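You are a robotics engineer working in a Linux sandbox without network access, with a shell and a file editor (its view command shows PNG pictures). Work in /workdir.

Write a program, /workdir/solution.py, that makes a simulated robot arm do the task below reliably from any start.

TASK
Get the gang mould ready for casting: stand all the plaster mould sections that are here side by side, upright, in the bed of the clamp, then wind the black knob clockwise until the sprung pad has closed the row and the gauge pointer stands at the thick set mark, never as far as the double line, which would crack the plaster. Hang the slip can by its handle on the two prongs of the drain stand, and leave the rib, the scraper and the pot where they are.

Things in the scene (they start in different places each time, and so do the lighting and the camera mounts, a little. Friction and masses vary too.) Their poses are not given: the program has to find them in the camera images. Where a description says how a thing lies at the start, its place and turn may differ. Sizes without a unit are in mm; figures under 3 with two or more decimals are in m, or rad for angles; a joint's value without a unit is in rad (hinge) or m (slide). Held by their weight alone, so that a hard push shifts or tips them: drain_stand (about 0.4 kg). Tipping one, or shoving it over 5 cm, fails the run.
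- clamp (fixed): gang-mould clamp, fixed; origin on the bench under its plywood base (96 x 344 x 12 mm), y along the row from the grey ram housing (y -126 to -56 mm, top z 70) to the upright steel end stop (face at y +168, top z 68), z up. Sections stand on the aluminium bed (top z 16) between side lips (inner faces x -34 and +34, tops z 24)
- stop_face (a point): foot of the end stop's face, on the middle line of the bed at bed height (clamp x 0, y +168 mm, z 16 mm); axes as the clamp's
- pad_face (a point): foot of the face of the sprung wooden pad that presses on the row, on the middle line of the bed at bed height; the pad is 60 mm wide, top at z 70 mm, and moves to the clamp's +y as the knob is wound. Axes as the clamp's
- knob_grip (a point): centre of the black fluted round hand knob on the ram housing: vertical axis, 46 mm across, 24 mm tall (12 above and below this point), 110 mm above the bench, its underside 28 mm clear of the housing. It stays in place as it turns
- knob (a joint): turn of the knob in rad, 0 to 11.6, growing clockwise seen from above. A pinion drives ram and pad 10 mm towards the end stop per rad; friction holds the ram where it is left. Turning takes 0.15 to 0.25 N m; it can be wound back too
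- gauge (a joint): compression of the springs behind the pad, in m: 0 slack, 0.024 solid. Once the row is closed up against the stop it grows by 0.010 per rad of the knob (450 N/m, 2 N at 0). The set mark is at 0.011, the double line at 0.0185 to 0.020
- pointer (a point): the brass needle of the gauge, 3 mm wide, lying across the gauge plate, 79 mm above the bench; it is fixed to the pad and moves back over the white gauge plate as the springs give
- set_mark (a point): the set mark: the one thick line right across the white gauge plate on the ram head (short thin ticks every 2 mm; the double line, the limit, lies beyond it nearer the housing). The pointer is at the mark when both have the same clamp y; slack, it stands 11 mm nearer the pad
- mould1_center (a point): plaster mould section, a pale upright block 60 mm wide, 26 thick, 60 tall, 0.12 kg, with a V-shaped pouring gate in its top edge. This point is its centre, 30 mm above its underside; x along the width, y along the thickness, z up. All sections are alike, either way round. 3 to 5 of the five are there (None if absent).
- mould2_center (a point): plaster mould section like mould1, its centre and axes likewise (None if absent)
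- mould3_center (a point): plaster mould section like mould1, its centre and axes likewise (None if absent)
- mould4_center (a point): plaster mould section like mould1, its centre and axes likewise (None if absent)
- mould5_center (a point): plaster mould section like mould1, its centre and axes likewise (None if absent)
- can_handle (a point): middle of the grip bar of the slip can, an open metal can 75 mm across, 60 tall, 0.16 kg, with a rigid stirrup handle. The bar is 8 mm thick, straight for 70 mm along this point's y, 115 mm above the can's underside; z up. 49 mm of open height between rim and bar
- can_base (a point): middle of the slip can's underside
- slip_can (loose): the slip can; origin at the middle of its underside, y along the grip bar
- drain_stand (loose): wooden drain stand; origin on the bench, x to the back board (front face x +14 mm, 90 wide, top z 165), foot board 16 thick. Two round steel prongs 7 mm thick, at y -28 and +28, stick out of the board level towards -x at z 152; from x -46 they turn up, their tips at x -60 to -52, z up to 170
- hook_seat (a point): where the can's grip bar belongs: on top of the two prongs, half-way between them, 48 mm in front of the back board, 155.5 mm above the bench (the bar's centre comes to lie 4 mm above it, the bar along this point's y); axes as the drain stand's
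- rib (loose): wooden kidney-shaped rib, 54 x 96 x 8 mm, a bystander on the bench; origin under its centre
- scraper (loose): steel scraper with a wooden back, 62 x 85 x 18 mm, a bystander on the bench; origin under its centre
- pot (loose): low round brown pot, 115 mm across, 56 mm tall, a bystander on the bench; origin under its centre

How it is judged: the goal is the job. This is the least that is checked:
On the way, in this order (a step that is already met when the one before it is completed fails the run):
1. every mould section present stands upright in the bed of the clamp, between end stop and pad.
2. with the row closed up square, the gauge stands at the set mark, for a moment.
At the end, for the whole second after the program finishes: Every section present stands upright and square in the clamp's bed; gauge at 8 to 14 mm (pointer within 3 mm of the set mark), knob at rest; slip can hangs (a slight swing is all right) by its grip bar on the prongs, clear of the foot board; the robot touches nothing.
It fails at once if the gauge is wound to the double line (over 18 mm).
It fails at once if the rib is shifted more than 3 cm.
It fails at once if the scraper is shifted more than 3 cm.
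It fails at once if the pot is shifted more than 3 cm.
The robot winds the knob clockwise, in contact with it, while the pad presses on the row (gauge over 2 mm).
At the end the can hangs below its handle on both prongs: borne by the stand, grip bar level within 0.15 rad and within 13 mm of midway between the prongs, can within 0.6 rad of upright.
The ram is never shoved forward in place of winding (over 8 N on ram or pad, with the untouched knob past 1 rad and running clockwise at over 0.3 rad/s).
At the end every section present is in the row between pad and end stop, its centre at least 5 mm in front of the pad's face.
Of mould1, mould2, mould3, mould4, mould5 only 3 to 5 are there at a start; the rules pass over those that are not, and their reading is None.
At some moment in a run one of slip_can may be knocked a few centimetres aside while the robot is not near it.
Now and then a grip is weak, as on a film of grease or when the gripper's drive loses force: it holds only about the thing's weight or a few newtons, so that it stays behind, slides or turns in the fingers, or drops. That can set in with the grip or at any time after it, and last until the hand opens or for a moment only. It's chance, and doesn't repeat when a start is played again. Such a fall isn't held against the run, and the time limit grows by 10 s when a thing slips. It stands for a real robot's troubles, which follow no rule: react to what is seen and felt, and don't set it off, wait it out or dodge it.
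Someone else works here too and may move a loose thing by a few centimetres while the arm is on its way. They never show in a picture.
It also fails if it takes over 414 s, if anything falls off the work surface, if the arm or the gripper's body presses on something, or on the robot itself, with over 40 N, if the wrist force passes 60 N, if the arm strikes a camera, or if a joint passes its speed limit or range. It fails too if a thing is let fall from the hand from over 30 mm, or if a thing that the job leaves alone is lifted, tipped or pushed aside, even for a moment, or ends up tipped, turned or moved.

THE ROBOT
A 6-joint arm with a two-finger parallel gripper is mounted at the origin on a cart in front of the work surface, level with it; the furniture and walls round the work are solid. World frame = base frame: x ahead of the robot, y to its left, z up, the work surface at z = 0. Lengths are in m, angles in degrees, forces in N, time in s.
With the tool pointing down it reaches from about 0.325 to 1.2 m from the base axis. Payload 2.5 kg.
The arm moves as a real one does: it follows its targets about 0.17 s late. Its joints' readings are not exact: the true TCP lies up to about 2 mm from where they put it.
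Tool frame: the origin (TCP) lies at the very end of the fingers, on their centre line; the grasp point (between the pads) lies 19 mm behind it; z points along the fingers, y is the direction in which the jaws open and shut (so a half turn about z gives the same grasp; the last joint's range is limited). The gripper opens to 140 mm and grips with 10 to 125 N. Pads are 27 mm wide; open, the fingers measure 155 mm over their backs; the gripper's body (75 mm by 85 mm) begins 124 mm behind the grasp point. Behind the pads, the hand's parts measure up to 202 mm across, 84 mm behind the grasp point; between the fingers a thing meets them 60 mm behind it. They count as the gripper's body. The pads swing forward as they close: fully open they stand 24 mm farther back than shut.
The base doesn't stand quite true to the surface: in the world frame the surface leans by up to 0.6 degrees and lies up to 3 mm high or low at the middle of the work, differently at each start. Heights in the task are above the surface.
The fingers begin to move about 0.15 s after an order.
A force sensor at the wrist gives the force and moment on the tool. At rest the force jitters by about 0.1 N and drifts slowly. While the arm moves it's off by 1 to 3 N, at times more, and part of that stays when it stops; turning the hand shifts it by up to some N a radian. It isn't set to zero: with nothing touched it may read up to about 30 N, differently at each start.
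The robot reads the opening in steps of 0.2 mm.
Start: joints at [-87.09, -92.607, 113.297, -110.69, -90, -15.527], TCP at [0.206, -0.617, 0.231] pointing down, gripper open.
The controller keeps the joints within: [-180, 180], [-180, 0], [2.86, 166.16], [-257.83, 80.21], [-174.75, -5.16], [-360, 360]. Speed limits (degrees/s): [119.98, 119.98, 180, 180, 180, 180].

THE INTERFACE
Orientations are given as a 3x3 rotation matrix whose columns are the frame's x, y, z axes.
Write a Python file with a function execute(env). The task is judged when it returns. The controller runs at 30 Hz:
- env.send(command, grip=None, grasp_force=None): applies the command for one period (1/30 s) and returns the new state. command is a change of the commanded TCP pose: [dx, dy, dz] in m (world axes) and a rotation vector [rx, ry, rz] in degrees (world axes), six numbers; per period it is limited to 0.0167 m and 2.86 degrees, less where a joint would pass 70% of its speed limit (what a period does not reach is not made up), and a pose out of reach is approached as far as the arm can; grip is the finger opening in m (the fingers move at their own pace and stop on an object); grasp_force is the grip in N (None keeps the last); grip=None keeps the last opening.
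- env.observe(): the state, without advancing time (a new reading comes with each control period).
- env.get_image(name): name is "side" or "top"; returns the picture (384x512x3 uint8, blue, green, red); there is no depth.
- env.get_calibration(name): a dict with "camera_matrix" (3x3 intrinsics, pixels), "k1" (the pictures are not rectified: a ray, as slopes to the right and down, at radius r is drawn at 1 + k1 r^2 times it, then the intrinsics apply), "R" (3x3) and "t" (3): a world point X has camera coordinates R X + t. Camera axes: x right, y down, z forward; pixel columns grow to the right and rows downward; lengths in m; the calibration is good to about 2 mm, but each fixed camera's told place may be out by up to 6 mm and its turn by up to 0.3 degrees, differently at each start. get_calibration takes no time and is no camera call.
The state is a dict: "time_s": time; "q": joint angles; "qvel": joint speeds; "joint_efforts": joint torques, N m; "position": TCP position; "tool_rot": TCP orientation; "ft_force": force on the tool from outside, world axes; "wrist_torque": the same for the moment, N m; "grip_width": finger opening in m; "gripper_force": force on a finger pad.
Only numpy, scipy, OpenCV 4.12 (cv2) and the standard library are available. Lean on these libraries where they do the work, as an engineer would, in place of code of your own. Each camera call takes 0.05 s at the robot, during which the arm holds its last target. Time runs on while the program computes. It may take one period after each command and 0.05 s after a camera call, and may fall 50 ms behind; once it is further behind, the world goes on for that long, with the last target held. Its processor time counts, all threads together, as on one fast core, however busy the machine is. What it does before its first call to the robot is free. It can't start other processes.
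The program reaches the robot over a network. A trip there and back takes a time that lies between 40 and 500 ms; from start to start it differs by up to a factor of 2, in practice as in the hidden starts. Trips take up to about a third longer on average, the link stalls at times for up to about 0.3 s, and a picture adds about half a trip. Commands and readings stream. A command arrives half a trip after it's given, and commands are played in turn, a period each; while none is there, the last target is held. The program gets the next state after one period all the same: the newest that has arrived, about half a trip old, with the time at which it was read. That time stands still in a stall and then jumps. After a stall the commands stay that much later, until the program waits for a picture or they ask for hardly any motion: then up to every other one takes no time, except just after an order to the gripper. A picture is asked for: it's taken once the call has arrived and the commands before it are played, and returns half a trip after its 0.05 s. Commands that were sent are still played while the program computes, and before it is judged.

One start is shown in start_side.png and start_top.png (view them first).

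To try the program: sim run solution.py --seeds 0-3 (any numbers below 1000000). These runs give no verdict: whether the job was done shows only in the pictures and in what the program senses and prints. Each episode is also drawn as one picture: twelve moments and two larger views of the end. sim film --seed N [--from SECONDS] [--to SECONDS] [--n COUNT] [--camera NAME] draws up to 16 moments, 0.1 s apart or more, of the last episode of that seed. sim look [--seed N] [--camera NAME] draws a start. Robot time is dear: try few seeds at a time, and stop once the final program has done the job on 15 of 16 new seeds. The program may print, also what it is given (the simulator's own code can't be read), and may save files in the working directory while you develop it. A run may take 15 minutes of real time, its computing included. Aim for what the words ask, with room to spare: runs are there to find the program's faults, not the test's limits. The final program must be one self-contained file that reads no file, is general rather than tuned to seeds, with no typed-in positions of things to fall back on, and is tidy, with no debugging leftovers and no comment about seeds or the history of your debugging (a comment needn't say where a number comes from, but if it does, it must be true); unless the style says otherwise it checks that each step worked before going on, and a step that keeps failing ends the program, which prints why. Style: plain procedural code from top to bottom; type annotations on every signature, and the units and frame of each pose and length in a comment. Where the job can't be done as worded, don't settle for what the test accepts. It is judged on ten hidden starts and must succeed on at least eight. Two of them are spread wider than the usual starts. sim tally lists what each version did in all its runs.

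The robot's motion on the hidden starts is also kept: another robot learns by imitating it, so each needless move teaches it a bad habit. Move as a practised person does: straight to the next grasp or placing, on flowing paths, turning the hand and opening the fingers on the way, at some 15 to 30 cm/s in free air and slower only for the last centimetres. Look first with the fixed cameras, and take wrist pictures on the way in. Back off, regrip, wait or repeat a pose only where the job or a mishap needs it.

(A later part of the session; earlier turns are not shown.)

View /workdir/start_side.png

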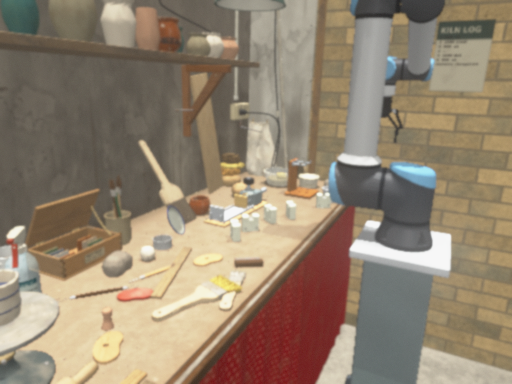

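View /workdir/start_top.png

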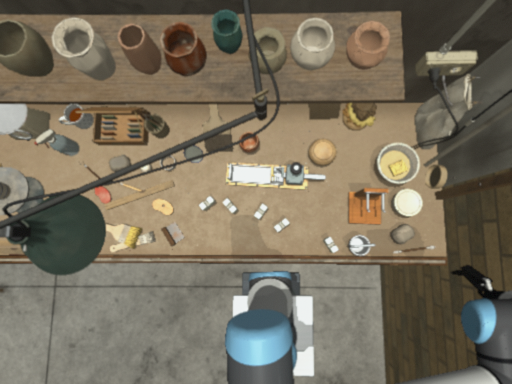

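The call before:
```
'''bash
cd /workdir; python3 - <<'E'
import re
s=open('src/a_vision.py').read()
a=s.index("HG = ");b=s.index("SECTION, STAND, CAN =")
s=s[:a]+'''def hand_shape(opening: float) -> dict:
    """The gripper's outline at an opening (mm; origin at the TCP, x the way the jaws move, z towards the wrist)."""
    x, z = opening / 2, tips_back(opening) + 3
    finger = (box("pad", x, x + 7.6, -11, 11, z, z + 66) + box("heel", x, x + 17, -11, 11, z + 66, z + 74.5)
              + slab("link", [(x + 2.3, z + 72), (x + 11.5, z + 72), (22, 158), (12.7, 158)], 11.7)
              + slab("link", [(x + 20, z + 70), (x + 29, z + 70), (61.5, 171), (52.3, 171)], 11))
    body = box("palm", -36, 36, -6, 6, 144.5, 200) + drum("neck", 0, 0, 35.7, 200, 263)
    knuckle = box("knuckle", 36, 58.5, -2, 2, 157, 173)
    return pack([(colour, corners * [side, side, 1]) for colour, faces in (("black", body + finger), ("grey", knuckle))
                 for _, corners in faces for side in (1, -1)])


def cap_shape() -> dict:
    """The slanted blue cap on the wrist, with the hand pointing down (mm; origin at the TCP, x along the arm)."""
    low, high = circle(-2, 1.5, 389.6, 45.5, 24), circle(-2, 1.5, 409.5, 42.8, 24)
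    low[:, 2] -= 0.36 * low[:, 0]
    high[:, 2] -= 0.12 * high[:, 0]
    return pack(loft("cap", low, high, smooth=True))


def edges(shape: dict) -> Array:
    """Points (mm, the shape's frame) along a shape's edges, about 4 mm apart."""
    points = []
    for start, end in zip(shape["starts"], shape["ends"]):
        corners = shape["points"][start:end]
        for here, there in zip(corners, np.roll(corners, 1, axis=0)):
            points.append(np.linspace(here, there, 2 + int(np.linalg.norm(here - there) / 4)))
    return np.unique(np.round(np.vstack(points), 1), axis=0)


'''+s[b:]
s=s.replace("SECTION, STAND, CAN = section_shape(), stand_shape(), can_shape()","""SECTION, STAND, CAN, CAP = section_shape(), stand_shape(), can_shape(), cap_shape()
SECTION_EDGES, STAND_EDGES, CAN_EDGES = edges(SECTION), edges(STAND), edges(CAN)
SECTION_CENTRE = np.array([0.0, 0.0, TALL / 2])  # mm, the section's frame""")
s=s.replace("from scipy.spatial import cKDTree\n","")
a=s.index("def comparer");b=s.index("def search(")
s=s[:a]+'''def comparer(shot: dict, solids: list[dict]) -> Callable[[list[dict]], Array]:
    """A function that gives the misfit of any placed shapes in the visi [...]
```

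    return float(1 - shades[2:].min() / shades[:2].mean())


def find_sections(scene: dict, shot: dict) -> list[Array]:
    """The poses of the sections that stand upright on the bench in full view of a top shot."""
    bare = covering(shot, clamp_solids(scene, scene["ram"]) + other_solids(scene))
    found = []
    for pose, score in search(bare, (0, 0.18), 0.045, [rectangle(-31, 31, -14, 14)], np.radians(np.arange(0, 180, 12)), 7):
        if score > 0.68 and not is_scenery(scene, placed(scene, SECTION, pose)):
            pose, quality = fit_pose(scene, bare, SECTION, pose, 2)
            gate = gate_depth(scene, shot, pose)
            dbg("sec", pose, score, quality, gate)
            is_new = all(np.linalg.norm(pose[:2] - other[:2]) > 20 * MM for other in found)
            if is_new and gate > 0.1 and score + quality > 1.66 and in_view(scene, shot, pose):
                found.append(pose)
    return found


def in_view(scene: dict, shot: dict, pose: Array) -> bool:
    """Whether the arm leaves a section at a pose free in a top shot."""
    return hidden_share(shot, placed(scene, SECTION, pose)) < 0.05


def follow_sections(scene: dict, shot: dict) -> None:
    """Bring the list of loose sections up to date with a top shot."""
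    found, unseen = find_sections(scene, shot), []
    for old in scene["loose"]:
        gaps = [np.linalg.norm(old[:2] - new[:2]) for new in found] + [np.inf]
        if min(gaps) < 3 * MM:
            new = found[np.argmin(gaps)]
            new += np.r_[old[:3] - new[:3], wrap_half(old[3] - new[3])] / 2
        elif min(gaps) > 45 * MM and not in_view(scene, shot, old):
            unseen.append(old)
    scene["loose"] = found + unseen


def check_row(scene: dict, shot: dict) -> None:
    """Strike from the row the sections that a top shot does not show upright and square in their places."""
    solids, sound = clamp_solids(scene, scene["ram"]), []
    for i, (y, pose) in enumerate(zip(scene["row"], row_poses(scene))):
        seen, quality = fit_pose(scene, shot, SECTION, pose, 2, solids[:i + 1] + solids[i + 2:])
        off_x, off_y, _ = np.abs(to_local(pose, seen[:3]))
        dbg("row", to_local(pose, seen[:3])[:2], np.degrees(seen[3] - pose[3]), quality, gate_depth(scene, shot, seen))
        if off_x < 5.5 and off_y < 9 and abs(seen[3] - pose[3]) < 0.17 and gate_depth(scene, shot, seen) > 0.12:
            sound.append(y)
    scene["row"] = sound


def read_ram(scene: dict, shot: dict) -> float:
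    """The ram's place (mm, clamp y of the slack pad) in a top shot, with the row closed up."""
    def build(values: Sequence) -> list[dict]:
        return clamp_solids(scene, values[0])

    misfit, places = comparer(shot, build([0])), np.arange(0, min(scene["row"]) + 8, 4.0)
    start = places[np.argmin([np.abs(misfit(build([place]))).sum() for place in places])]
    values, quality = fit(shot, build, [start], [1.3], 2)
    dbg("gauge", values[0] - min(scene["row"]) + 13, quality)
    if quality < 0.6:
        raise Failure("the gauge cannot be read")
    return values[0]


def survey(told: dict, images: dict, hand: Array) -> dict:
    """Build the scene from the calibrations as told and the first pictures, taken with the open hand at a pose.

    The scene holds the poses of "clamp", "stand", "can" and the "loose" sections, the clamp y (mm) of
    the sections in the "row" and of the slack pad ("ram"), and the calibration with its evidence.
    """
    told = {name: {**told[name], "blur": BLUR[name]} for name in told}
    first = {name: make_shot(told[name], images[name], arm_balls(hand, 140)) for name in told}
    scene = {"told": told, "cameras": told, "errors": np.zeros(15), "bench": np.zeros(3), "first": first,
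             "marks": [], "ties": [], "row": []}
    top = first["top"]
    scene["clamp"], scene["ram"] = find_clamp(scene, top)
    scene["stand"] = find_stand(scene, top)
    if scene["stand"] is None:
        raise Failure("the drain stand is not to be seen")
    scene["can"] = find_can(scene, top)
    if scene["can"] is None:
        raise Failure("the slip can is not to be seen")
    scene["loose"] = find_sections(scene, top)
    scene["count"] = len(scene["loose"])
    if not 3 <= scene["count"] <= 5:
        raise Failure(f"{scene['count']} mould sections are to be seen, not 3 to 5")
    top["scenery"] = covering(top, loose_solids(scene) + other_solids(scene)
                              + clamp_solids(scene, scene["ram"]))["paleness"] > 0.12
    return scene


# ---------------------------------------------------------------- calibrating against the robot

def corrected(told: dict, change: Array) -> dict:
    """A calibration turned about the camera by change[:3] (rad) and shifted by change[3:] (m, camera axes)."""
    rotation = Rotation.from_rotvec(change[:3]).as_matrix()
    return {**told, "R": rotation @ told["R"], "t": rotation @ told["t"] + change[3:]}


def calibrate(scene: dict) -> None:
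    """Solve for the cameras' errors and the lie of the bench, and carry the things' poses over.

    The evidence is "marks" (camera, world point of the robot in m, pixel) and "ties" (top pixel,
    height above the bench in m, side pixel).
    """
    spreads = np.array(([0.002] * 3 + [3 * MM] * 3) * 2 + [2 * MM, 0.005, 0.005])  # rad, m and slopes

    def unpack(scaled: Array) -> tuple[dict, Array]:
        change = scaled * spreads
        return {"top": corrected(scene["told"]["top"], change[:6]),
                "side": corrected(scene["told"]["side"], change[6:12])}, change[12:]

    def misses(scaled: Array) -> Array:
        cameras, bench = unpack(scaled)
        errors = [project(cameras[name], point) - pixel for name, point, pixel in scene["marks"]]
        if scene["ties"]:
            top, heights, side = map(np.array, zip(*scene["ties"]))
            errors += list(project(cameras["side"], unproject(cameras["top"], bench, top, heights)) - side)
        errors = np.concatenate(errors) / 0.25  # a good match is right to a quarter of a pixel
        return np.r_[scaled, errors / (1 + errors ** 2 / 4) ** 0.25]

    solution = least_squares(misses, scene["errors"], max_nfev=12, ftol=1e-4)
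    cameras, bench = unpack(solution.x)
    dbg("calib", solution.x, solution.fun[15:] * .25)
    things = [(scene["clamp"], 50), (scene["stand"], 100), (scene["can"], 80)] + [(pose, 55) for pose in scene["loose"]]
    for pose, height in things:  # height: mm, of the parts by which the thing was found
        pixels = project(scene["cameras"]["top"], to_world(scene, pose, [(-50, 0, height), (50, 0, height)]))
        points = unproject(cameras["top"], bench, pixels, pose[2] + height * MM)
        pose[:2] = points.mean(0)[:2] + bench[1:] * height * MM
        pose[3] = np.arctan2(points[1, 1] - points[0, 1], points[1, 0] - points[0, 0])
    scene.update(errors=solution.x, cameras=cameras, bench=bench)


def mark_cap(scene: dict, image: Array, hand: Array) -> None:
    """Note where a top picture shows the wrist's blue cap, with the hand at a pose."""
    solid = {**CAP, "points": CAP["points"] * MM @ turn(arm_heading(hand)).T + hand[:3]}
    raw = image.astype(np.float32)
    blueness = 2 * np.maximum(raw[..., :1] - raw[..., 2:], 0)
    shot = {"camera": scene["cameras"]["top"], "colour": blueness, "empty": np.zeros_like(blueness),
            "hidden": np.zeros(image.shape[:2], bool)}
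    point = hand[:3] + 0.4 * UP
    pixel, quality = fit_pixel(shot, solid, point)
    dbg("cap", pixel - project(shot["camera"], point), quality)
    if quality > 0.85:
        scene["marks"].append(("top", point, pixel))


def mark_hand(scene: dict, image: Array, hand: Array, opening: float) -> None:
    """Note where a side picture shows the gripper, at a hand pose and an opening (mm)."""
    shape, camera, first = hand_shape(opening), scene["cameras"]["side"], scene["first"]["side"]
    solid = {**shape, "points": shape["points"] * MM @ turn(hand[3]).T + hand[:3]}
    shot = {"camera": camera, "colour": image.astype(np.float32), "empty": first["raw"],
            "hidden": first["hidden"] | balls_mask(camera, arm_balls(hand, None))}
    point = hand[:3] + 0.09 * UP
    pixel, quality = fit_pixel(shot, solid, point)
    dbg("hand", pixel - project(camera, point), quality)
    if quality > 0.65:
        scene["marks"].append(("side", point, pixel))


def tie_views(scene: dict) -> None:
    """Find the things of the first top picture in the first side picture, nearest first."""
    camera = scene["cameras"]["side"]
    shot = {**scene["first"]["side"], "camera": camera}
    things = [(clamp_shape(scene["ram"]), scene["clamp"], 50), (STAND, scene["stand"], 70)]
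    things += [(SECTION, pose, 40) for pose in scene["loose"]]
    for i in np.argsort([np.linalg.norm(pose[:3] - eye(camera)) for _, pose, _ in things]):
        shape, pose, height = things[i]  # height: mm, of the point that is tied
        solid, point = placed(scene, shape, pose), to_world(scene, pose, (0, 0, height))
        if hidden_share(shot, solid) < 0.3:
            pixel, quality = fit_pixel(shot, solid, point)
            dbg("tie", height, pixel - project(camera, point), quality)
            if quality > 0.75:
                scene["ties"].append((project(scene["cameras"]["top"], point), height * MM, pixel))
        shot = covering(shot, [solid])
    scene["first_solids"] = loose_solids(scene)


# ---------------------------------------------------------------- finding a section that has fallen

def tumbled(lie: Array) -> dict:
    """A section placed in the world by its lie: its centre (m, world frame) and its rotation vector (rad)."""
    return {**SECTION, "points": Rotation.from_rotvec(lie[3:]).apply((SECTION["points"] - SECTION_CENTRE) * MM) + lie[:3]}


def resting(scene: dict, place: Array, rotation: Rotation) -> Array:
    """The lie of a section with a rotation that rests on the bench or the clamp's floor at a world x, y (m)."""
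    points = rotation.apply((SECTION_EDGES - SECTION_CENTRE) * MM) + np.r_[place, 0]
    x, y, _ = np.abs(to_local(pose_on(scene["clamp"], (0, 21, 0)), points)).T
    floor = (y < 172) * np.select([x < 35, x < 38, x < 48], [BED_Z, LIP_Z, 12]) * MM + bench_z(scene["bench"], points)
    return np.r_[place, (floor - points[:, 2]).max(), rotation.as_rotvec()]


def against_first(scene: dict, shot: dict, name: str) -> dict:
    """A shot with the known things hidden, and with the first picture less its sections as the empty scene."""
    first = {**scene["first"][name], "camera": shot["camera"]}
    bare = ~covering({**first, "hidden": np.zeros_like(first["hidden"])}, scene["first_solids"])["hidden"]
    bare = cv2.erode(bare.astype(np.uint8), np.ones((3, 3), np.uint8)) > 0
    empty = np.where(bare[..., None], first["colour"], backdrop(first["colour"], bare))
    stop = placed(scene, pack(box("stop", -31, 31, STOP_Y, STOP_Y + 8, 12, 68)), scene["clamp"])
    known = clamp_solids(scene, scene["ram"])[1:] + [stop] + loose_solids(scene) + other_solids(scene)[1:]
    shot = covering({**shot, "hidden": shot["hidden"] | first["hidden"]}, known)
    gain = np.median(shot["colour"][~shot["hidden"]], axis=0) / np.median(empty[~shot["hidden"]], axis=0)
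    return {**shot, "empty": (empty * gain).astype(np.float32)}


def find_stray(scene: dict, shots: dict) -> Array:
    """The lie of a section that is in none of the scene's lists, from a top and a side shot."""
    shots = {name: against_first(scene, shot, name) for name, shot in shots.items()}
    top = shots["top"]
    change = np.minimum(np.linalg.norm(top["colour"] - top["empty"], axis=2), 100) * ~top["hidden"]
    clamp = covering({**top, "hidden": np.zeros_like(top["hidden"])}, clamp_solids(scene, scene["ram"])[:1])["hidden"]
    change *= clamp | ((top["paleness"] > 0.1) & ~scene["first"]["top"]["scenery"])
    grid = np.stack(np.meshgrid(*[np.arange(low, high, 4 * MM) for low, high in WORK_AREA], 0.035), -1).reshape(-1, 3)
    columns, rows = project(top["camera"], grid).round().astype(int).T
    place = grid[cv2.GaussianBlur(change, (0, 0), 5)[rows, columns].argmax(), :2]
    zone = placed(scene, pack(drum("zone", 0, 0, 70, 0, 85)), np.r_[place, 0, 0])
    views = [comparer(shot, [zone]) for shot in shots.values()]

    def misfit(lie: Array) -> Array:
        return np.concatenate([view([tumbled(lie)]) for view in views])

    def cost(lie: Array) -> float:
        return float(np.sqrt(144 + misfit(lie) ** 2).sum())

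    def settled(values: Array, start: Rotation) -> Array:
        return resting(scene, values[:2], Rotation.from_rotvec(values[2:]) * start)

    def polished(lie: Array) -> Array:
        def misfit_at_rest(values: Array) -> Array:
            return misfit(settled(values, rotation))

        for _ in range(2):
            rotation = Rotation.from_rotvec(lie[3:])
            values, _ = improve(misfit_at_rest, np.r_[lie[:2], 0, 0, 0], np.array([2 * MM] * 2 + [0.06] * 3), 6)
            lie = settled(values, rotation)
        return lie

    finalists = []
    offsets = [np.zeros(2)] + list(circle(0, 0, 0, 15, 6)[:, :2] * MM)
    for tip, span in (((0, 0), 180), ((180, 0), 180), ((90, 0), 360), ((0, 90), 360)):  # upright, inverted, flat, on edge
        lies = [resting(scene, place + offset, Rotation.from_euler("xyz", (*tip, yaw), degrees=True))
                for offset in offsets for yaw in np.degrees(scene["clamp"][3]) + np.arange(0, span, 22.5)]
        finalists.append(polished(min(lies, key=cost)))
    best = min(finalists, key=cost)
    twins = Rotation.from_rotvec(best[3:]) * Rotation.from_euler("y", [0, 90, 180, 270], degrees=True)
    best = min((polished(np.r_[best[:3], twin.as_rotvec()]) for twin in twins), key=cost)  # only the gate tells these apart
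    dbg("stray", place, best[:3], Rotation.from_rotvec(best[3:]).as_matrix().T.ravel(), [round(cost(lie) - cost(best)) for lie in finalists], cost(best) / cost(best + [0, 0, 0.5, 0, 0, 0]))
    if cost(best) > 0.95 * cost(best + np.r_[0.5 * UP, 0, 0, 0]):
        raise Failure("a mould section is missing and cannot be found")
    return best

E
cat > src/c_motion.py <<'E'

# ---------------------------------------------------------------- moving the arm

PERIOD = 1 / 30  # s
FAST, NEAR, SLOW = 0.28, 0.12, 0.04  # m/s: in free air, beside things, and over the last millimetres
SPIN = np.radians(78)  # rad/s of the hand
LIGHT_GRIP, KNOB_GRIP = 12.0, 15.0  # N; the arm is stiff and the link slow, so only a light grip lets things give

Legs = list[tuple[Array, float]]  # hand poses, each with the speed (m/s) of the leg that leads to it


def hand_matrix(hand: Array) -> Array:
    """The orientation of a hand pose (world frame): x the way the jaws move, z from the TCP towards the wrist."""
    return Rotation.from_euler("xz", [hand[4], hand[3]]).as_matrix()


def last_joint(hand: Array) -> float:
    """The last joint's angle (rad) for a hand pose that points down."""
    return arm_heading(hand) - hand[3] - np.pi / 2


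def sensed_hand(state: dict) -> Array:
    """The hand pose that a state reports, for a hand that points down."""
    yaw = np.arctan2(state["tool_rot"][1, 1], state["tool_rot"][0, 1])
    joints = np.radians(state["q"])
    turns = np.round((joints[0] - joints[5] - np.pi / 2 - yaw) / (2 * np.pi))
    return np.r_[state["position"], yaw + 2 * np.pi * turns, 0]


def hand_at(point: Array, yaw: float, near: float, limit: float = np.radians(330)) -> Array:
    """The downward hand pose at a world point (m) with its jaws along a yaw (rad).

    It is turned least from the yaw near, with the last joint within a limit (rad).
    """
    hand = np.r_[point, near + wrap_half(yaw - near), 0]
    while abs(last_joint(hand)) > limit:
        hand[3] += np.pi * np.sign(last_joint(hand))
    return hand


def raised(hand: Array, height: float) -> Array:
    """The hand pose with the TCP at another world z (m)."""
    return np.r_[hand[:2], height, hand[3:]]


def width(rig: dict) -> float:
    """The opening of the fingers as last read (mm)."""
    return rig["state"]["grip_width"] / MM


def step(rig: dict, hand: Array) -> dict:
    """Command a hand pose for one period, with the rig's opening (mm) and grip (N); returns the newest state."""
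    rotation = Rotation.from_matrix(hand_matrix(hand) @ hand_matrix(rig["hand"]).T).as_rotvec(degrees=True)
    rig["state"] = rig["env"].send([*(hand[:3] - rig["hand"][:3]), *rotation], rig["opening"] * MM, rig["grip"])
    rig["hand"], rig["narrowest"] = hand.copy(), min(rig["narrowest"], width(rig))
    return rig["state"]


def pause(rig: dict, seconds: float) -> None:
    """Hold the hand still."""
    for _ in range(round(seconds / PERIOD)):
        step(rig, rig["hand"])


def settle(rig: dict) -> None:
    """Wait until the arm is nearly there: by the time a call for a picture has reached it, it is at rest."""
    pause(rig, 0.2)
    for _ in range(60):
        error = sensed_hand(rig["state"]) - rig["hand"]
        if np.linalg.norm(error[:3]) < 0.015 and abs(error[3]) < 0.1:
            return
        step(rig, rig["hand"])
    raise Failure("the arm does not reach the pose it was sent to")


def travel(rig: dict, legs: Legs, keep: float = 0.0, opening: Optional[float] = None) -> bool:
    """Flow along legs, rounding the corners; once the first is done, the fingers go to an opening (mm) if given.

    Brakes and returns False if the wrist feels a collision or the fingers close to less than keep (mm).
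    """
    poses = np.array([rig["hand"]] + [hand for hand, _ in legs])
    changes = np.diff(poses, axis=0)
    times = np.maximum(np.linalg.norm(changes[:, :3], axis=1) / [speed for _, speed in legs],
                       np.linalg.norm(changes[:, 3:], axis=1) / SPIN)
    knots = np.r_[0, np.cumsum(times + 1e-6)]
    ticks = np.arange(-4, knots[-1] / PERIOD + 6) * PERIOD
    path = np.stack([np.interp(ticks, knots, column) for column in poses.T], 1)
    path = convolve1d(path, np.hanning(13) / np.hanning(13).sum(), axis=0, mode="nearest")
    for tick, hand in zip(ticks, path):
        if opening is not None and tick > knots[1] + 0.1:
            rig["opening"] = opening
        stride = hand - rig["hand"]
        force = step(rig, hand)["ft_force"] - rig["calm"]
        if np.linalg.norm(force) > 45 or width(rig) < keep:
            dbg("brake", rig["state"]["time_s"], force, width(rig))
            for share in (0.7, 0.4, 0.2):
                step(rig, rig["hand"] + share * stride)
            return False
    return True


def move(rig: dict, legs: Legs, opening: Optional[float] = None) -> None:
    """Travel with the empty hand, setting the fingers to an opening (mm) on the way if one is given."""
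    if not travel(rig, legs, opening=opening):
        raise Failure("the hand ran into something on its way")


def close_fingers(rig: dict, force: float) -> float:
    """Close the fingers with a force (N) until they come to rest; returns their opening (mm)."""
    start, rig["opening"], rig["grip"] = rig["opening"], 0.0, force
    readings = []
    for _ in range(75):
        time = step(rig, rig["hand"])["time_s"]
        readings.append((time, width(rig)))
        earlier = [opening for then, opening in readings if then < time - 0.06]
        if earlier and abs(earlier[-1] - width(rig)) < 0.5 and width(rig) < start - 2:
            break
    rig["narrowest"] = width(rig)
    return width(rig)


def open_fingers(rig: dict, opening: float) -> None:
    """Let go: open to an opening (mm) and give the fingers the time they need to come free."""
    rig["opening"] = opening
    pause(rig, 0.25)


# ---------------------------------------------------------------- keeping clear of things

def obstacles(scene: dict, without: Optional[Array] = None) -> Array:
    """World points (m) on the edges of all known things, except the one with a given pose."""
    things = [(SECTION_EDGES, pose) for pose in scene["loose"] + row_poses(scene)]
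    things += [(clamp_edges(round(scene["ram"])), scene["clamp"]), (STAND_EDGES, scene["stand"]), (CAN_EDGES, scene["can"])]
    return np.vstack([to_world(scene, pose, points) for points, pose in things if pose is not without])


@cache
def clamp_edges(ram: int) -> Array:
    """Points (mm, clamp frame) along the clamp's edges, with the pad's face at a clamp y (mm)."""
    return edges(clamp_shape(ram))


def hand_room(points: Array, hand: Array, opening: float) -> float:
    """The gap (mm) between world points (m) and the hand with its way out, at a hand pose and an opening (mm)."""
    x, y, z = ((points - hand[:3]) @ hand_matrix(hand) / MM).T
    tips = tips_back(opening)
    parts = [(opening / 2 + 8, 14, tips), (opening / 2 + 31, 19, tips + 60), (70, 45, 140)]  # mm: half sizes, start
    return float(min(np.max([abs(x) - half_x, abs(y) - half_y, start - z], axis=0).min() for half_x, half_y, start in parts))


def skyline(points: Array, start: Array, end: Array, radius: float) -> float:
    """The greatest world z (m) of the world points (m) within a radius (m) of the way between two places in plan."""
    way = end[:2] - start[:2]
    along = np.clip((points[:, :2] - start[:2]) @ way / max(way @ way, 1e-9), 0, 1)
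    near = np.linalg.norm(points[:, :2] - start[:2] - along[:, None] * way, axis=1) < radius
    return float(points[near, 2].max(initial=0))


def cruise_z(points: Array, start: Array, end: Array) -> float:
    """The TCP's world z (m) at which the empty hand clears the world points (m) between two hand poses."""
    return max(skyline(points, start, end, 0.06) + 0.02, skyline(points, start, end, 0.085) - 0.045, 0.085)


def over(rig: dict, points: Array, goal: Array) -> Legs:
    """Legs that take the empty hand up, over the world points (m), and to a hand pose above the things there."""
    here = rig["hand"]
    stations = np.linspace(raised(here, max(here[2], cruise_z(points, here, here))), goal, 7)
    for i in range(6):
        stations[i, 2] = max(stations[i, 2], cruise_z(points, stations[max(i - 1, 0)], stations[i + 1]))
    for i in range(1, 6):  # no dips between two high stretches
        stations[i, 2] = max(stations[i, 2], min(stations[:i, 2].max(), stations[i + 1:, 2].max()))
    return [(station, FAST) for station in stations]


def hover(points: Array, goal: Array, top: float) -> Array:
    """The hand pose from which to go down to a goal pose round a thing whose top is at world z top (m)."""
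    return raised(goal, max(top + 0.022, cruise_z(points, goal, goal)))


def descend(rig: dict, points: Array, goal: Array, top: float, opening: float) -> None:
    """Take the hand over the world points (m) and down to a goal pose, opened (mm) round a thing whose top is at z top (m)."""
    rig["opening"] = opening
    above = hover(points, goal, top)
    legs = over(rig, points, above) if np.linalg.norm(above[:2] - rig["hand"][:2]) > 0.01 else []
    move(rig, legs + [(raised(goal, top + 0.01), 0.18), (goal, NEAR)])

E
cat > src/d_task.py <<'E'

# ---------------------------------------------------------------- looking on the way

def surroundings(scene: dict, pose: Array, half_x: float, half_y: float, height: float) -> Array:
    """World points (m) that fill an oval round a thing's pose, at its foot and at a height (half sizes and height in mm)."""
    oval = np.vstack([circle(0, 0, 0, 1, 12), circle(0, 0, 0, 0.5, 5)]) * [half_x, half_y, 0]
    return to_world(scene, pose, np.vstack([oval, oval + height * UP]))


def row_surroundings(scene: dict, end: float) -> Array:
    """World points (m) that fill the bed from the end stop to a clamp y (mm), at the height of the sections' tops."""
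    return to_world(scene, scene["clamp"], [(x, y, BED_Z + TALL) for x in (-36, 36) for y in np.linspace(end, STOP_Y, 5)])


def viewpoint(rig: dict, scene: dict, goal: Array, opening: float, watch: Array, share: float) -> Array:
    """A hand pose close to a goal pose, and on the way if it can be, for a picture from the top camera.

    With the fingers at an opening (mm), the camera sees at least a share of the world points watch (m).
    """
    def sees(hand: Array) -> bool:
        return seen_share(scene["cameras"]["top"], arm_balls(hand, opening), watch) >= share

    points, here = obstacles(scene), rig["hand"]
    places = goal[:2] + np.vstack([circle(0, 0, 0, radius, min(1 + round(radius * 160), 24))[:, :2]
                                   for radius in np.arange(0, 0.6, 0.02)])
    done, rest = np.linalg.norm(places - here[:2], axis=1), np.linalg.norm(places - goal[:2], axis=1)
    free = ((np.linalg.norm(places, axis=1) > 0.36) & (abs(places[:, 0] - 0.46) < 0.21) & (abs(places[:, 1] + 0.06) < 0.48))
    for i in np.argsort(done + 1.3 * rest + 3 * np.maximum(rest - 0.12, 0)):
        yaw_left = np.clip((goal[3] - here[3]) * rest[i] / (done[i] + rest[i] + 1e-6), -0.5, 0.5)
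        hand = np.r_[places[i], max(0.1, goal[2] + 0.045), goal[3] - yaw_left, 0]
        if (free[i] or i == 0) and sees(hand):
            hand[2] = max(hand[2], cruise_z(points, hand, goal))
            if sees(hand) and abs(last_joint(hand)) < np.radians(355):
                return hand
    raise Failure("there is no place from which the camera sees the work")


def picture(rig: dict, scene: dict, names: Sequence[str]) -> dict:
    """Let the arm settle and take shots with the named cameras, calibrating them against the hand as well.

    Until the two views are tied together, both cameras are used.
    """
    settle(rig)
    images = {name: rig["env"].get_image(name) for name in (names if scene["ties"] else ("top", "side"))}
    rig["calm"] = rig["env"].observe()["ft_force"]
    if "top" in images:
        mark_cap(scene, images["top"], rig["hand"])
    if "side" in images:
        mark_hand(scene, images["side"], rig["hand"], rig["opening"])
    if not scene["marks"]:
        raise Failure("the cameras do not see the robot's hand")
    calibrate(scene)
    if not scene["ties"]:
        tie_views(scene)
        calibrate(scene)
    balls = arm_balls(rig["hand"], rig["opening"])
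    return {name: make_shot(scene["cameras"][name], image, balls) for name, image in images.items()}


def look(rig: dict, scene: dict, goal: Array, opening: float, watch: Array, share: float = 1.0) -> dict:
    """Head for a goal hand pose with an opening (mm), and take a top shot of a share of the world points watch (m)."""
    move(rig, over(rig, obstacles(scene), viewpoint(rig, scene, goal, opening, watch, share)), opening)
    return picture(rig, scene, ["top"])["top"]


# ---------------------------------------------------------------- standing a fallen section up

def free_spot(scene: dict, points: Array) -> Array:
    """A world point (m) on the bench before the clamp that is well clear of the world points (m)."""
    spots = to_world(scene, scene["clamp"], [(x, y, 0) for x in range(-220, -119, 25) for y in range(-140, 101, 20)])
    spots = spots[spots[:, 0] > 0.39]
    room = [np.linalg.norm(points[:, :2] - spot[:2], axis=1).min() for spot in spots]
    return spots[np.argmax(room)]


def lean_is_safe(hand: Array) -> bool:
    """Whether a hand pose keeps the wrist away from the arm's base and from the back and the ends of the bench."""
    wrist = hand[:3] + 0.36 * hand_matrix(hand)[:, 2]
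    return abs(hand[4]) < 0.2 or (np.linalg.norm(wrist[:2]) > 0.4 and 0.25 < wrist[0] < 0.68 and abs(wrist[1]) < 0.45)


def righting_grasp(rig: dict, scene: dict, lie: Array, points: Array) -> tuple[Array, float, float]:
    """The grasp that brings a section nearest to upright, clear of the world points (m).

    Returns the hand pose, the size (mm) between the pads, and the roll (rad) about the jaws' direction
    to make before setting it down. The hand leans by half the roll before it, and the other way after it.
    """
    axes, options = Rotation.from_rotvec(lie[3:]).as_matrix(), []
    for axis, size in ((axes[:, 0], WIDTH), (axes[:, 1], THICK)):
        if abs(axis[2]) < 0.7:
            yaw = hand_at(lie[:3], np.arctan2(axis[1], axis[0]), rig["hand"][3], np.radians(200))[3]
            _, sideways, upwards = axes[:, 2] @ turn(yaw)
            tilt = np.arctan2(-sideways, upwards)
            options += [(abs(quarters), -size, quarters * np.pi / 2 - tilt, yaw) for quarters in range(-2, 3)
                        if abs(quarters * np.pi / 2 - tilt) < 1.8]
    for _, negated_size, roll, yaw in sorted(options):
        size = -negated_size
        for short in (-4, 1, 6, 11):  # mm by which the finger tips stop short of the section's centre
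            hand = np.r_[lie[:3], yaw, -roll / 2]
            hand[:3] += (short - tips_back(size)) * MM * hand_matrix(hand)[:, 2]
            lowest = short * np.cos(roll / 2) - 14 * abs(np.sin(roll / 2))  # mm, of the pads against that centre
            if lowest > 6.5 - THICK / 2 and lean_is_safe(hand) and hand_room(points, hand, size + 20) > 2:
                return hand, size, roll
    raise Failure("there is no room to take hold of a mould section")


def set_aside(rig: dict, scene: dict, lie: Array) -> None:
    """Move a section that has fallen or is hemmed in to a free spot, a step nearer to upright."""
    points = obstacles(scene)
    grasp, size, roll = righting_grasp(rig, scene, lie, points)
    spot = free_spot(scene, points)
    release = hand_at(spot, np.arctan2(spot[1], spot[0]), grasp[3], np.radians(270))
    release[4] = roll / 2
    change = hand_matrix(release) @ hand_matrix(grasp).T
    underside = ((tumbled(lie)["points"] - lie[:3]) @ change.T)[:, 2].min()
    release[:3] = spot + (4 * MM - underside) * UP + change @ (grasp[:3] - lie[:3])
    dbg("aside", grasp, size, roll, release)

    def backed(hand: Array) -> Array:
        return hand + np.r_[0.06 * hand_matrix(hand)[:, 2], 0, 0]

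    def upright_above(hand: Array) -> Array:
        place = np.r_[backed(hand)[:4], 0]
        return raised(place, max(0.13, skyline(points, place, place, 0.12) + 0.02))

    entry = upright_above(grasp)
    move(rig, over(rig, points, entry) + [(backed(grasp), NEAR), (grasp, 0.06)], size + 20)
    height = max(skyline(points, grasp, release, 0.075), 0.01) + 0.06
    lifted, arrived = raised(grasp, max(height, grasp[2] + 0.04)), raised(release, max(height, release[2] + 0.03))
    turning = raised((lifted + arrived) / 2, max(lifted[2], arrived[2]))
    legs = [(lifted, 0.1), (turning, 0.15), (arrived, 0.15), (raised(release, release[2] + 0.012), 0.1), (release, SLOW)]
    is_held = abs(close_fingers(rig, LIGHT_GRIP) - size) < 6 and travel(rig, legs, keep=size - 8)
    dbg("asided", is_held, width(rig))
    pause(rig, 0.2)
    open_fingers(rig, size + 24)
    move(rig, [(backed(rig["hand"]), NEAR), (upright_above(rig["hand"]), 0.2)])


def take_stock(rig: dict, scene: dict, place: Array) -> None:
    """After a mishap near a world point (m), look until every section stands in the row or upright on the bench."""
    def missing() -> int:
        return scene["count"] - len(scene["row"]) - len(scene["loose"])

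    nearby = surroundings(scene, np.r_[place[:2], 0, 0], 50, 50, TALL)
    follow_sections(scene, look(rig, scene, np.r_[place[:2], 0.05, rig["hand"][3], 0], 84, nearby))
    for _ in range(7):
        if missing() == 0:
            return
        places = [place] + [pose[:3] for pose in scene["loose"]]
        watch = [surroundings(scene, np.r_[xyz[:2], 0, 0], radius, radius, TALL) for xyz, radius in zip(places, [110] + [30] * 5)]
        watch.append(row_surroundings(scene, scene["ram"]))
        shots = {"top": look(rig, scene, raised(rig["hand"], 0.1), 84, np.vstack(watch))}
        check_row(scene, shots["top"])
        scene["loose"] = find_sections(scene, shots["top"])
        if missing() < 0:
            raise Failure("there seem to be more mould sections than at the start")
        if missing() > 0:
            lie = find_stray(scene, {**shots, **picture(rig, scene, ["side"])})
            x, y, _ = to_local(scene["clamp"], lie[:3])
            along_width, _, upwards = (turn(scene["clamp"][3]).T @ Rotation.from_rotvec(lie[3:]).as_matrix()).T
            if upwards[2] > 0.995 and abs(along_width[0]) > 0.99 and abs(x) < 5 and -2 < y - next_slot(scene)[0] < 16:
                scene["row"].append(y)
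            else:
                set_aside(rig, scene, lie)
                place = rig["hand"][:3]
    raise Failure("a fallen mould section cannot be stood up")


# ---------------------------------------------------------------- loading the sections

HANG = TALL - 28 - tips_back(WIDTH)  # mm from a held section's underside up to the TCP, with 28 mm between the pads
ROW_GAP = 2.0  # mm left between neighbours, for the pad to close
CARRY_Z = 48.0  # mm of a carried section's underside above the bench: over the lips even if it slides in the fingers


def next_slot(scene: dict) -> tuple[float, float]:
    """The clamp y (mm) at which the next section enters the bed, and that at which it is set down."""
    row = sorted(scene["row"], reverse=True)
    for wall, other in zip([STOP_Y] + [y - THICK / 2 for y in row], [y + THICK / 2 for y in row] + [scene["ram"]]):
        slack = min(12.0, (wall - other - THICK) / 2)
        if slack > 1.5:
            return wall - THICK / 2 - slack, wall - THICK / 2 - min(ROW_GAP, slack)
    raise Failure("there is no room left in the bed")


def porch(scene: dict) -> Array:
    """The world point (m) on the bench beside the bed from which the next section is led in."""
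    return to_world(scene, scene["clamp"], (-80, next_slot(scene)[0], 0))


def bed_yaw(scene: dict, near: float) -> float:
    """The hand's yaw (rad) over the bed that is nearest to a yaw."""
    return hand_at(scene["clamp"][:3], scene["clamp"][3], near)[3]


def section_grasp(rig: dict, scene: dict, pose: Array) -> tuple[Array, float, float]:
    """The hand pose for a section, across its width, with the opening and the room that this leaves (mm).

    Its yaw is chosen for the least turning on the way there, to the bed, and later to the knob.
    """
    def turning(hand: Array) -> float:
        at_bed = bed_yaw(scene, hand[3])
        to_knob = max(winding_yaw(scene) - at_bed, 0)
        return abs(hand[3] - rig["hand"][3]) + abs(at_bed - hand[3]) + to_knob / len(scene["loose"])

    point, points = to_world(scene, pose, (0, 0, HANG)), obstacles(scene, pose)
    hand = min((hand_at(point, pose[3], rig["hand"][3] + half) for half in (0, np.pi, -np.pi)), key=turning)
    for opening in (84.0, 78.0, 73.0, 69.0):
        room = hand_room(points, hand, opening)
        if room > (opening - WIDTH) / 2 - 3:
            break
    return hand, opening, room


def choose_section(rig: dict, scene: dict) -> Array:
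    """The pose of the section to fetch next: one with room for the fingers, a free way to the bed and a short trip."""
    def cost(pose: Array) -> float:
        _, _, room = section_grasp(rig, scene, pose)
        is_blocked = skyline(obstacles(scene, pose), pose, porch(scene), 0.045) > 0.035
        trip = np.linalg.norm(pose[:2] - rig["hand"][:2]) - 0.5 * np.linalg.norm(pose[:2] - porch(scene)[:2])
        return trip + 0.15 * is_blocked + 0.1 * max(6 - room, 0)

    return min(scene["loose"], key=cost)


def behind_others(scene: dict, shot: dict, pose: Array) -> dict:
    """A side shot in which the sections that stand in front of the one at a pose count as hidden."""
    def distance(thing: Array) -> float:
        return float(np.linalg.norm(thing[:3] - eye(shot["camera"])))

    return covering(shot, [placed(scene, SECTION, other) for other in scene["loose"] if distance(other) < distance(pose)])


def reach_section(rig: dict, scene: dict, pose: Array) -> Optional[Array]:
    """Bring the open hand close to a section and make sure of its place; returns its pose, or None if it is gone.

    From straight above it only the side camera sees it. If that view is blocked, or shows that the
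    section has been moved, the top camera looks past the hand.
    """
    goal, opening, _ = section_grasp(rig, scene, pose)
    above, camera = hover(obstacles(scene), goal, to_world(scene, pose, TALL * UP)[2]), scene["cameras"]["side"]
    foreseen = {**scene["first"]["side"], "camera": camera, "hidden": balls_mask(camera, arm_balls(above, opening))}
    if hidden_share(behind_others(scene, foreseen, pose), placed(scene, SECTION, pose)) < 0.45:
        move(rig, over(rig, obstacles(scene), above), opening)
        shot = behind_others(scene, picture(rig, scene, ["side"])["side"], pose)
        centre = to_world(scene, pose, SECTION_CENTRE)
        pixel, quality = fit_pixel(shot, placed(scene, SECTION, pose), centre)
        dbg("check", pixel - project(shot["camera"], centre), quality)
        if quality > 0.75 and np.linalg.norm(pixel - project(shot["camera"], centre)) < 1.1:
            return pose
    for half_size in (42, 80):  # mm
        shot = look(rig, scene, goal, opening, surroundings(scene, pose, half_size, half_size - 12, TALL))
        follow_sections(scene, shot)
        seen = [new for new in scene["loose"] if in_view(scene, shot, new)]
        gaps = [np.linalg.norm(new[:2] - pose[:2]) for new in seen]
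        if seen and min(gaps) < 0.05:
            return seen[np.argmin(gaps)]
    return None


def carry_to_bed(rig: dict, scene: dict) -> bool:
    """Carry the section in the hand to the end of the row and set it down; False if it is lost or meets something."""
    def holding(x: float, y: float, z: float) -> Array:
        """The hand pose that has the middle of the section's underside at a point (mm, clamp frame)."""
        return np.r_[to_world(scene, scene["clamp"], (x, y, z + HANG)), yaw, 0]

    here, points, (entry, slot) = rig["hand"], obstacles(scene), next_slot(scene)
    yaw = bed_yaw(scene, here[3])
    beside, inside = holding(-80, entry, CARRY_Z), holding(0, entry, CARRY_Z - 4)
    is_roomy = entry <= slot - 5
    if is_roomy and to_local(scene["clamp"], here[:3])[0] < -80 and skyline(points, here, beside, 0.045) < 0.035:
        legs = [(raised(here, beside[2]), NEAR), (beside, FAST), (inside, 0.2)]
    else:
        height = skyline(points, here, inside, 0.048) + (HANG + 16) * MM
        legs = [(raised(here, height), 0.18), (raised(inside, height), FAST), (inside, NEAR)]
    dbg("carry", legs[0][0][2])
    legs += [(holding(0, (entry + slot) / 2, LIP_Z + 3), 0.08), (holding(0, slot, BED_Z + 2), SLOW)]
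    if not travel(rig, legs, keep=WIDTH - 6):
        return False
    pause(rig, 0.1)
    scene["row"].append(slot)
    return True


def load_section(rig: dict, scene: dict) -> None:
    """Make one try at standing a loose section in the bed, and take stock if it goes wrong."""
    chosen = choose_section(rig, scene)
    pose = reach_section(rig, scene, chosen)
    if pose is None:
        scene["loose"] = [other for other in scene["loose"] if other is not chosen]
        take_stock(rig, scene, chosen)
        return
    goal, opening, room = section_grasp(rig, scene, pose)
    dbg("grasp", goal, opening, room)
    scene["loose"] = [other for other in scene["loose"] if other is not pose]
    if room < 1:
        set_aside(rig, scene, np.r_[to_world(scene, pose, SECTION_CENTRE), pose[3] * UP])
        take_stock(rig, scene, rig["hand"])
        return
    descend(rig, obstacles(scene), goal, to_world(scene, pose, TALL * UP)[2], opening)
    is_placed = abs(close_fingers(rig, LIGHT_GRIP) - WIDTH) < 4 and carry_to_bed(rig, scene)
    place = rig["state"]["position"]
    open_fingers(rig, opening if np.linalg.norm(rig["hand"][:2] - goal[:2]) < 0.02 else 84)
    if not is_placed or rig["narrowest"] < WIDTH - 6:
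        print("A section slipped from the fingers.")
        if is_placed:
            scene["row"].pop()
        take_stock(rig, scene, place)


def load_sections(rig: dict, scene: dict) -> None:
    """Stand every section in the bed, and check the row on the way to the knob."""
    for _ in range(scene["count"] + 8):
        if scene["loose"]:
            load_section(rig, scene)
            continue
        shot = look(rig, scene, knob_grasp(rig, scene), KNOB_OPENING, row_surroundings(scene, min(scene["row"]) - 16))
        check_row(scene, shot)
        if len(scene["row"]) == scene["count"]:
            follow_can_and_stand(scene, shot)
            return
        print("The row is not in order.")
        take_stock(rig, scene, to_world(scene, scene["clamp"], (0, 90, 0)))
    raise Failure("the sections keep failing to reach their places in the bed")


# ---------------------------------------------------------------- winding the knob

KNOB_OPENING = 70.0  # mm
KNOB_GIVE = 0.04 * MM  # m/N by which the hand gives sideways


def gauge(scene: dict) -> float:
    """The springs' compression (mm) with the whole row closed up; negative while the pad is still short of that."""
    return scene["ram"] - (STOP_Y - THICK * scene["count"])


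def turn_needed(scene: dict) -> float:
    """The clockwise turn of the knob (rad) that brings the gauge to the set mark."""
    return (SET_MARK - gauge(scene)) / RAM_PER_RAD


def winding_yaw(scene: dict) -> float:
    """The least yaw (rad) at which the hand can take the knob and wind it all the way in one grip."""
    return last_joint(np.r_[to_world(scene, scene["clamp"], KNOB), 0]) - np.radians(345) + turn_needed(scene)


def knob_grasp(rig: dict, scene: dict) -> Array:
    """The hand pose at the knob."""
    return np.r_[to_world(scene, scene["clamp"], KNOB - 20 * UP), max(rig["hand"][3], winding_yaw(scene)), 0]


def knob_orbit(readings: list[tuple[complex, complex]], yaw: float) -> Array:
    """Where the TCP should be at a yaw (rad) for the knob to feel no push: world x, y (m) from where it took the knob.

    Gripped off its axis, the knob makes the TCP circle that axis. readings are the direction of the
    jaws and the place (m) at which the push would have vanished, both as x + iy; the latest count most.
    """
    headings, places = np.array(readings).T
    weights = 0.98 ** np.arange(len(places))[::-1]
    terms = np.vstack([np.c_[np.ones(len(places)), headings] * weights[:, None], 0.15 * np.eye(2)])
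    axis, offset = np.linalg.lstsq(terms, np.r_[places * weights, 0, 0], rcond=None)[0]
    place = axis + offset * np.exp(1j * yaw)
    return np.array([place.real, place.imag])


def wind(rig: dict, scene: dict) -> None:
    """Take the knob, turn it by what the gauge needs, yielding to its axis, and let go."""
    goal, angle = knob_grasp(rig, scene), turn_needed(scene)
    descend(rig, obstacles(scene), goal, goal[2] + 0.032, KNOB_OPENING)
    calm = rig["state"]["ft_force"]
    if abs(close_fingers(rig, KNOB_GRIP) - 45) > 4:
        raise Failure("the fingers did not close on the knob")
    dbg("knob", width(rig), rig["state"]["ft_force"] - calm, angle, goal)
    rates = np.convolve(np.ones(int(abs(angle) / SPIN / PERIOD) + 1), np.hanning(33))
    readings = []
    for turned in np.cumsum(rates) / rates.sum() * angle:
        state = rig["state"]
        ease = state["position"] - goal[:3] + (state["ft_force"] - calm) * KNOB_GIVE
        readings.append((complex(*state["tool_rot"][:2, 1]), complex(*ease[:2])))
        shift = goal[:2] + knob_orbit(readings, goal[3] - turned) - rig["hand"][:2]
        step(rig, np.r_[rig["hand"][:2] + np.clip(0.3 * shift, -0.2 * MM, 0.2 * MM), goal[2], goal[3] - turned, 0])
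    dbg("wound", knob_orbit(readings, 0) / 2e-3 + knob_orbit(readings, np.pi) / 2e-3)
    pause(rig, 0.1)
    open_fingers(rig, KNOB_OPENING)
    scene["ram"] += angle * RAM_PER_RAD
    scene["row"] = list(STOP_Y - THICK * (np.arange(scene["count"]) + 0.5))


def close_row(rig: dict, scene: dict) -> dict:
    """Wind the gauge to the set mark and check it on the way to the can; returns the top shot taken there."""
    for _ in range(4):
        wind(rig, scene)
        shot = look(rig, scene, can_grasp(rig, scene), CAN_OPENING, surroundings(scene, scene["can"], 34, 34, 60), 0.6)
        if hidden_share(shot, clamp_solids(scene, scene["ram"])[0]) > 0.1:
            shot = look(rig, scene, can_grasp(rig, scene), CAN_OPENING, row_surroundings(scene, -190))
        expected, scene["ram"] = scene["ram"], read_ram(scene, shot)
        print(f"The gauge reads {gauge(scene):.1f} mm.")
        if abs(scene["ram"] - expected) < 2.2:
            return shot
    raise Failure("the gauge does not come to the set mark")


# ---------------------------------------------------------------- hanging the can

CAN_OPENING = 44.0  # mm
PAST_BAR = 17.0  # mm by which the finger tips reach past the centre of the grip bar
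THREAD_Z = 193.0  # mm, stand frame: the bar's height at which the prongs' tips pass between bar and rim


def can_grasp(rig: dict, scene: dict) -> Array:
    """The hand pose at the middle of the can's grip bar."""
    return hand_at(to_world(scene, scene["can"], (0, 0, BAR_Z - PAST_BAR)), scene["can"][3], rig["hand"][3])


def carry_to_stand(rig: dict, scene: dict) -> bool:
    """Thread the handle of the can in the hand over the prongs and lower it; False if it is lost or meets something."""
    def holding(x: float, y: float, z: float, turned: float = 1.0) -> Array:
        """The hand pose that has the bar's centre at a point (mm, stand frame), with a share of the turn done."""
        return np.r_[to_world(scene, scene["stand"], (x, y, z - PAST_BAR)), here[3] + turned * (yaw - here[3]), 0]

    here = rig["hand"]
    yaw = hand_at(scene["stand"][:3], scene["stand"][3], here[3])[3]
    x, y, _ = to_local(scene["stand"], here[:3])
    if x > -105 and abs(y) < 80:  # under the prongs: draw it out before lifting it
        legs = [(raised(here, here[2] + 0.005), SLOW), (holding(-125, y, BAR_Z + 21, 0), NEAR)]
    else:
        legs = [(raised(here, here[2] + 0.032), NEAR)]
    if x > -140:  # round the prongs' tips
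        legs.append((holding(-125, np.clip(y, -70, 70), 170, 0.5), 0.2))
    legs += [(holding(-100, 0, THREAD_Z), 0.22), (holding(SEAT[0], 0, THREAD_Z), NEAR),
             (holding(SEAT[0], 0, SEAT[2] + 8), 0.08), (holding(SEAT[0], 0, SEAT[2] + 1), 0.03)]
    return travel(rig, legs, keep=4)


def hang_can(rig: dict, scene: dict, shot: dict) -> None:
    """Hang the can on the prongs, starting from a top shot taken close to it, and check that it hangs."""
    for _ in range(5):
        if not follow_can_and_stand(scene, shot):
            watch = surroundings(scene, scene["can"], 100, 100, 60)
            if not follow_can_and_stand(scene, look(rig, scene, can_grasp(rig, scene), CAN_OPENING, watch)):
                raise Failure("the slip can is not to be seen standing anywhere")
        goal = can_grasp(rig, scene)
        descend(rig, obstacles(scene, scene["can"]), goal, goal[2] + 0.022, CAN_OPENING)
        is_hung = abs(close_fingers(rig, LIGHT_GRIP) - 8) < 4 and carry_to_stand(rig, scene)
        place = rig["state"]["position"]
        pause(rig, 0.1)
        open_fingers(rig, 36)
        scene["can"] = pose_on(scene["stand"], SEAT - BAR_Z * UP) if is_hung else np.r_[place[:2], 0, scene["can"][3]]
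        watch = surroundings(scene, scene["can"], 34, 34, 60) if is_hung else surroundings(scene, scene["can"], 55, 55, 90)
        shot = look(rig, scene, can_grasp(rig, scene) if not is_hung else rig["hand"], 36, watch, 0.6 if is_hung else 1.0)
        if is_hung and rig["narrowest"] > 4 and can_is_at(scene, shot, scene["can"], 0.012):
            return
        print("The can slipped from the fingers or does not hang.")
    raise Failure("the slip can does not stay on the prongs")


def execute(env: Any) -> None:
    """Do the job, or print why it had to stop."""
    cv2.setNumThreads(1)
    state = env.observe()
    # The rig: the last commanded hand pose, opening (mm) and grip (N), the newest state, the wrist force with
    # nothing touched (N, world axes), and the narrowest opening (mm) since the fingers last took hold.
    rig = {"env": env, "hand": sensed_hand(state), "opening": 140.0, "grip": LIGHT_GRIP, "state": state,
           "calm": state["ft_force"], "narrowest": 140.0}
    try:
        scene = survey({name: env.get_calibration(name) for name in ("top", "side")},
                       {name: env.get_image(name) for name in ("top", "side")}, rig["hand"])
        DEV["scene"], DEV["rig"] = scene, rig
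        load_sections(rig, scene)
        shot = close_row(rig, scene)
        hang_can(rig, scene, shot)
        print(f"Done: {scene['count']} sections are clamped and the can hangs on the stand.")
    except Failure as failure:
        print(f"Stopped: {failure}.")
E
sed -i 's/^from typing import/from functools import cache\nfrom typing import/' src/a_vision.py
./run.sh 7 8 9 10; for s in 7 8 9 10; do echo == $s; python3 show.py $s calib,sec,tie,grasp,held,carry,again,hand,cap,check; done
```

```text
seed 7: ran (67.68 s, 1.72 s of it while the program computed)
  peaks (forces smoothed over 0.04 s; joint_speed as a share of its limit): {'wrist_N': 28.81, 'joint_speed': 0.53}; upsets: ['slip_can knocked at 10.9 s']
  printed:
    The gauge reads 6.2 mm.
    The gauge reads 14.4 mm.
    The gauge reads 6.2 mm.
    The gauge reads 15.4 mm.
    Stopped: the gauge does not come to the set mark.
seed 7 drawn, picture: /workdir/pics/film_47_7.png
seed 8: ran (61.84 s, 1.76 s of it while the program computed)
  peaks (forces smoothed over 0.04 s; joint_speed as a share of its limit): {'wrist_N': 11.18, 'joint_speed': 0.59}; upsets: ['mould1 was moved 16 mm at 4.2 s', 'slip_can knocked at 21.9 s']
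  printed:
    The gauge reads 13.0 mm.
    Done: 4 sections are clamped and the can hangs on the stand.
seed 8 drawn, picture: /workdir/pics/film_48_8.png
seed 9: ran (59.32 s, 1.51 s of it while the program computed)
  peaks (forces smoothed over 0.04 s; joint_speed as a share of its limit): {'wrist_N': 16.16, 'joint_speed': 0.57}; upsets: ['mould1 was moved 22 mm at 10.7 s', 'slip_can knocked at 36.8 s']
  printed:
    The gauge reads 11.5 mm.
    Done: 4 sections are clamped and the can hangs on the stand.
seed 9 drawn, picture: /workdir/pics/film_49_9.png
seed 10: ran (51.84 s, 1.51 s of it while the program computed)
  peaks (forces smoothed over 0.04 s; joint_speed as a share of its limit): {'wrist_N': 43.39, 'joint_speed': 0.53}
  printed:
    The gauge reads 10.3 mm.
    Done: 3 sections are clamped and the can hangs on the stand.
seed 10 drawn, picture: /workdir/pics/film_50_10.png
== 7
0 can [ 0.35  -0.303  0.     2.939] 0.922 0.912
27.7 row [ 0.21  -1.758] -0.516 0.904 0.348
27.7 row [0.624 3.223] 1.056 0.93 0.3
27.7 row [ 0.084 -0.133] 0.715 0.936 0.3
27.7 stand False
27.7 can [ 0.296 -0.287  0.     2.932] 0.692 0.883
27.7 canmove [-54.423  16.816   0.     -0.412]
30.1 knob 45.342 [-8.736 -7.267 10.15 ] 9.327 [0.586 0.001 0.09  1.435 0.   ]
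38.0 wound [-1.405 -0.664]
40.9 gauge 6.222 0.924
44.8 knob 45.342 [-17.673   3.589  20.709] 0.478 [ 0.586  0.001  0.09  -6.493  0.   ]
46.3 wound [-1.112 -1.174]
49.1 gauge 14.399 0.925
53.0 knob 45.342 [-17.632   1.413  19.522] -0.34 [ 0.586  0.001  0.09  -6.493  0.   ]
54.3 wound [-0.768  0.222]
57.2 gauge 6.191 0.925
61.1 knob 45.342 [-18.167   1.567  18.516] 0.481 [ 0.586  0.001  0.09  -6.494  0.   ]
62.4 wound [-1.132 -1.258]
65.3 gauge 15.384 0.922
== 8
0 can [ 0.44  -0.412  0.     0.724] 0.842 0.891
40.2 row [-1.336 -0.989] 1.771 0.853 0.281
40.2 row [-0.409  0.846] 2.057 0.916 0.286
40.2 row [-0.813  0.214] 0.016 0.917 0.264
40.2 row [-0.186 -1.651] -4.74 0.903 0.26
40.2 stand [-0.027 -0.003  0.     0.197]
40.2 can [ 0.463 -0.374  0.     0.708] 0.841 0.907
40.2 canmove [22.073 35.728  0.    -0.926]
43.3 knob 45.113 [-4.144 -4.021  5.979] 6.366 [ 0.664  0.01   0.09  -1.477  0.   ]
49.1 wound [ 0.915 -0.324]
52.2 gauge 13.033 0.93
52.2 stand [-0.064 -0.026  0.     0.073]
52.2 can [ 0.466 -0.372  0.     0.347] 0.71 0.866
52.2 canat [ 1.577  0.905 -0.003] 0.892 171 0.977
59.3 canat [ 0.937 -2.813  0.003] 0.884 179 0.933
== 9
0 can [ 0.489 -0.395  0.     0.323] 0.915 0.888
37.7 row [-0.913  0.267] 3.389 0.943 0.385
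37.7 row [0. 0.] 0.0 0.955 0.368
37.7 row [0.707 1.343] -0.797 0.951 0.358
37.7 row [-0.993 -0.857] -0.369 0.949 0.376
37.7 can [ 0.451 -0.433  0.     2.599] 0.893 0.844
37.7 canmove [-32.056 -34.844   0.    129.725]
40.5 knob 45.113 [ 7.476  2.601 -0.713] 6.72 [ 0.642 -0.054  0.088  0.11   0.   ]
46.5 wound [ 1.035 -0.731]
49.8 gauge 11.527 0.894
49.8 stand [-0.132 -0.336  0.    -0.346]
49.8 can [ 0.452 -0.432  0.     2.623] 0.694 0.881
49.8 canat [ 1.034  0.202 -0.001] 0.88 201 0.96
56.8 canat [-0.475  0.744 -0.004] 0.896 254 0.988
== 10
0 can [ 0.464 -0.255  0.     1.612] 0.926 0.894
29.3 row [0.354 1.429] 1.415 0.796 0.267
29.3 row [0.166 1.025] -0.809 0.882 0.273
29.3 row [-0.42   1.535] 0.407 0.923 0.269
29.3 stand [0.078 0.004 0.    0.237]
32.0 knob 45.342 [-14.913 -22.199  14.374] 9.16 [ 0.623 -0.036  0.09   1.228  0.   ]
39.8 wound [ 0.828 -3.251]
42.4 gauge 10.295 0.924
42.4 stand [-0.085  0.141  0.     0.275]
42.4 can [ 0.465 -0.257  0.     2.791] 0.695 0.79
42.4 canat [ 0. -0. -0.] 0.787 174 1.0
49.4 canat [ 1.916 -1.377 -0.008] 0.869 239 0.996
```

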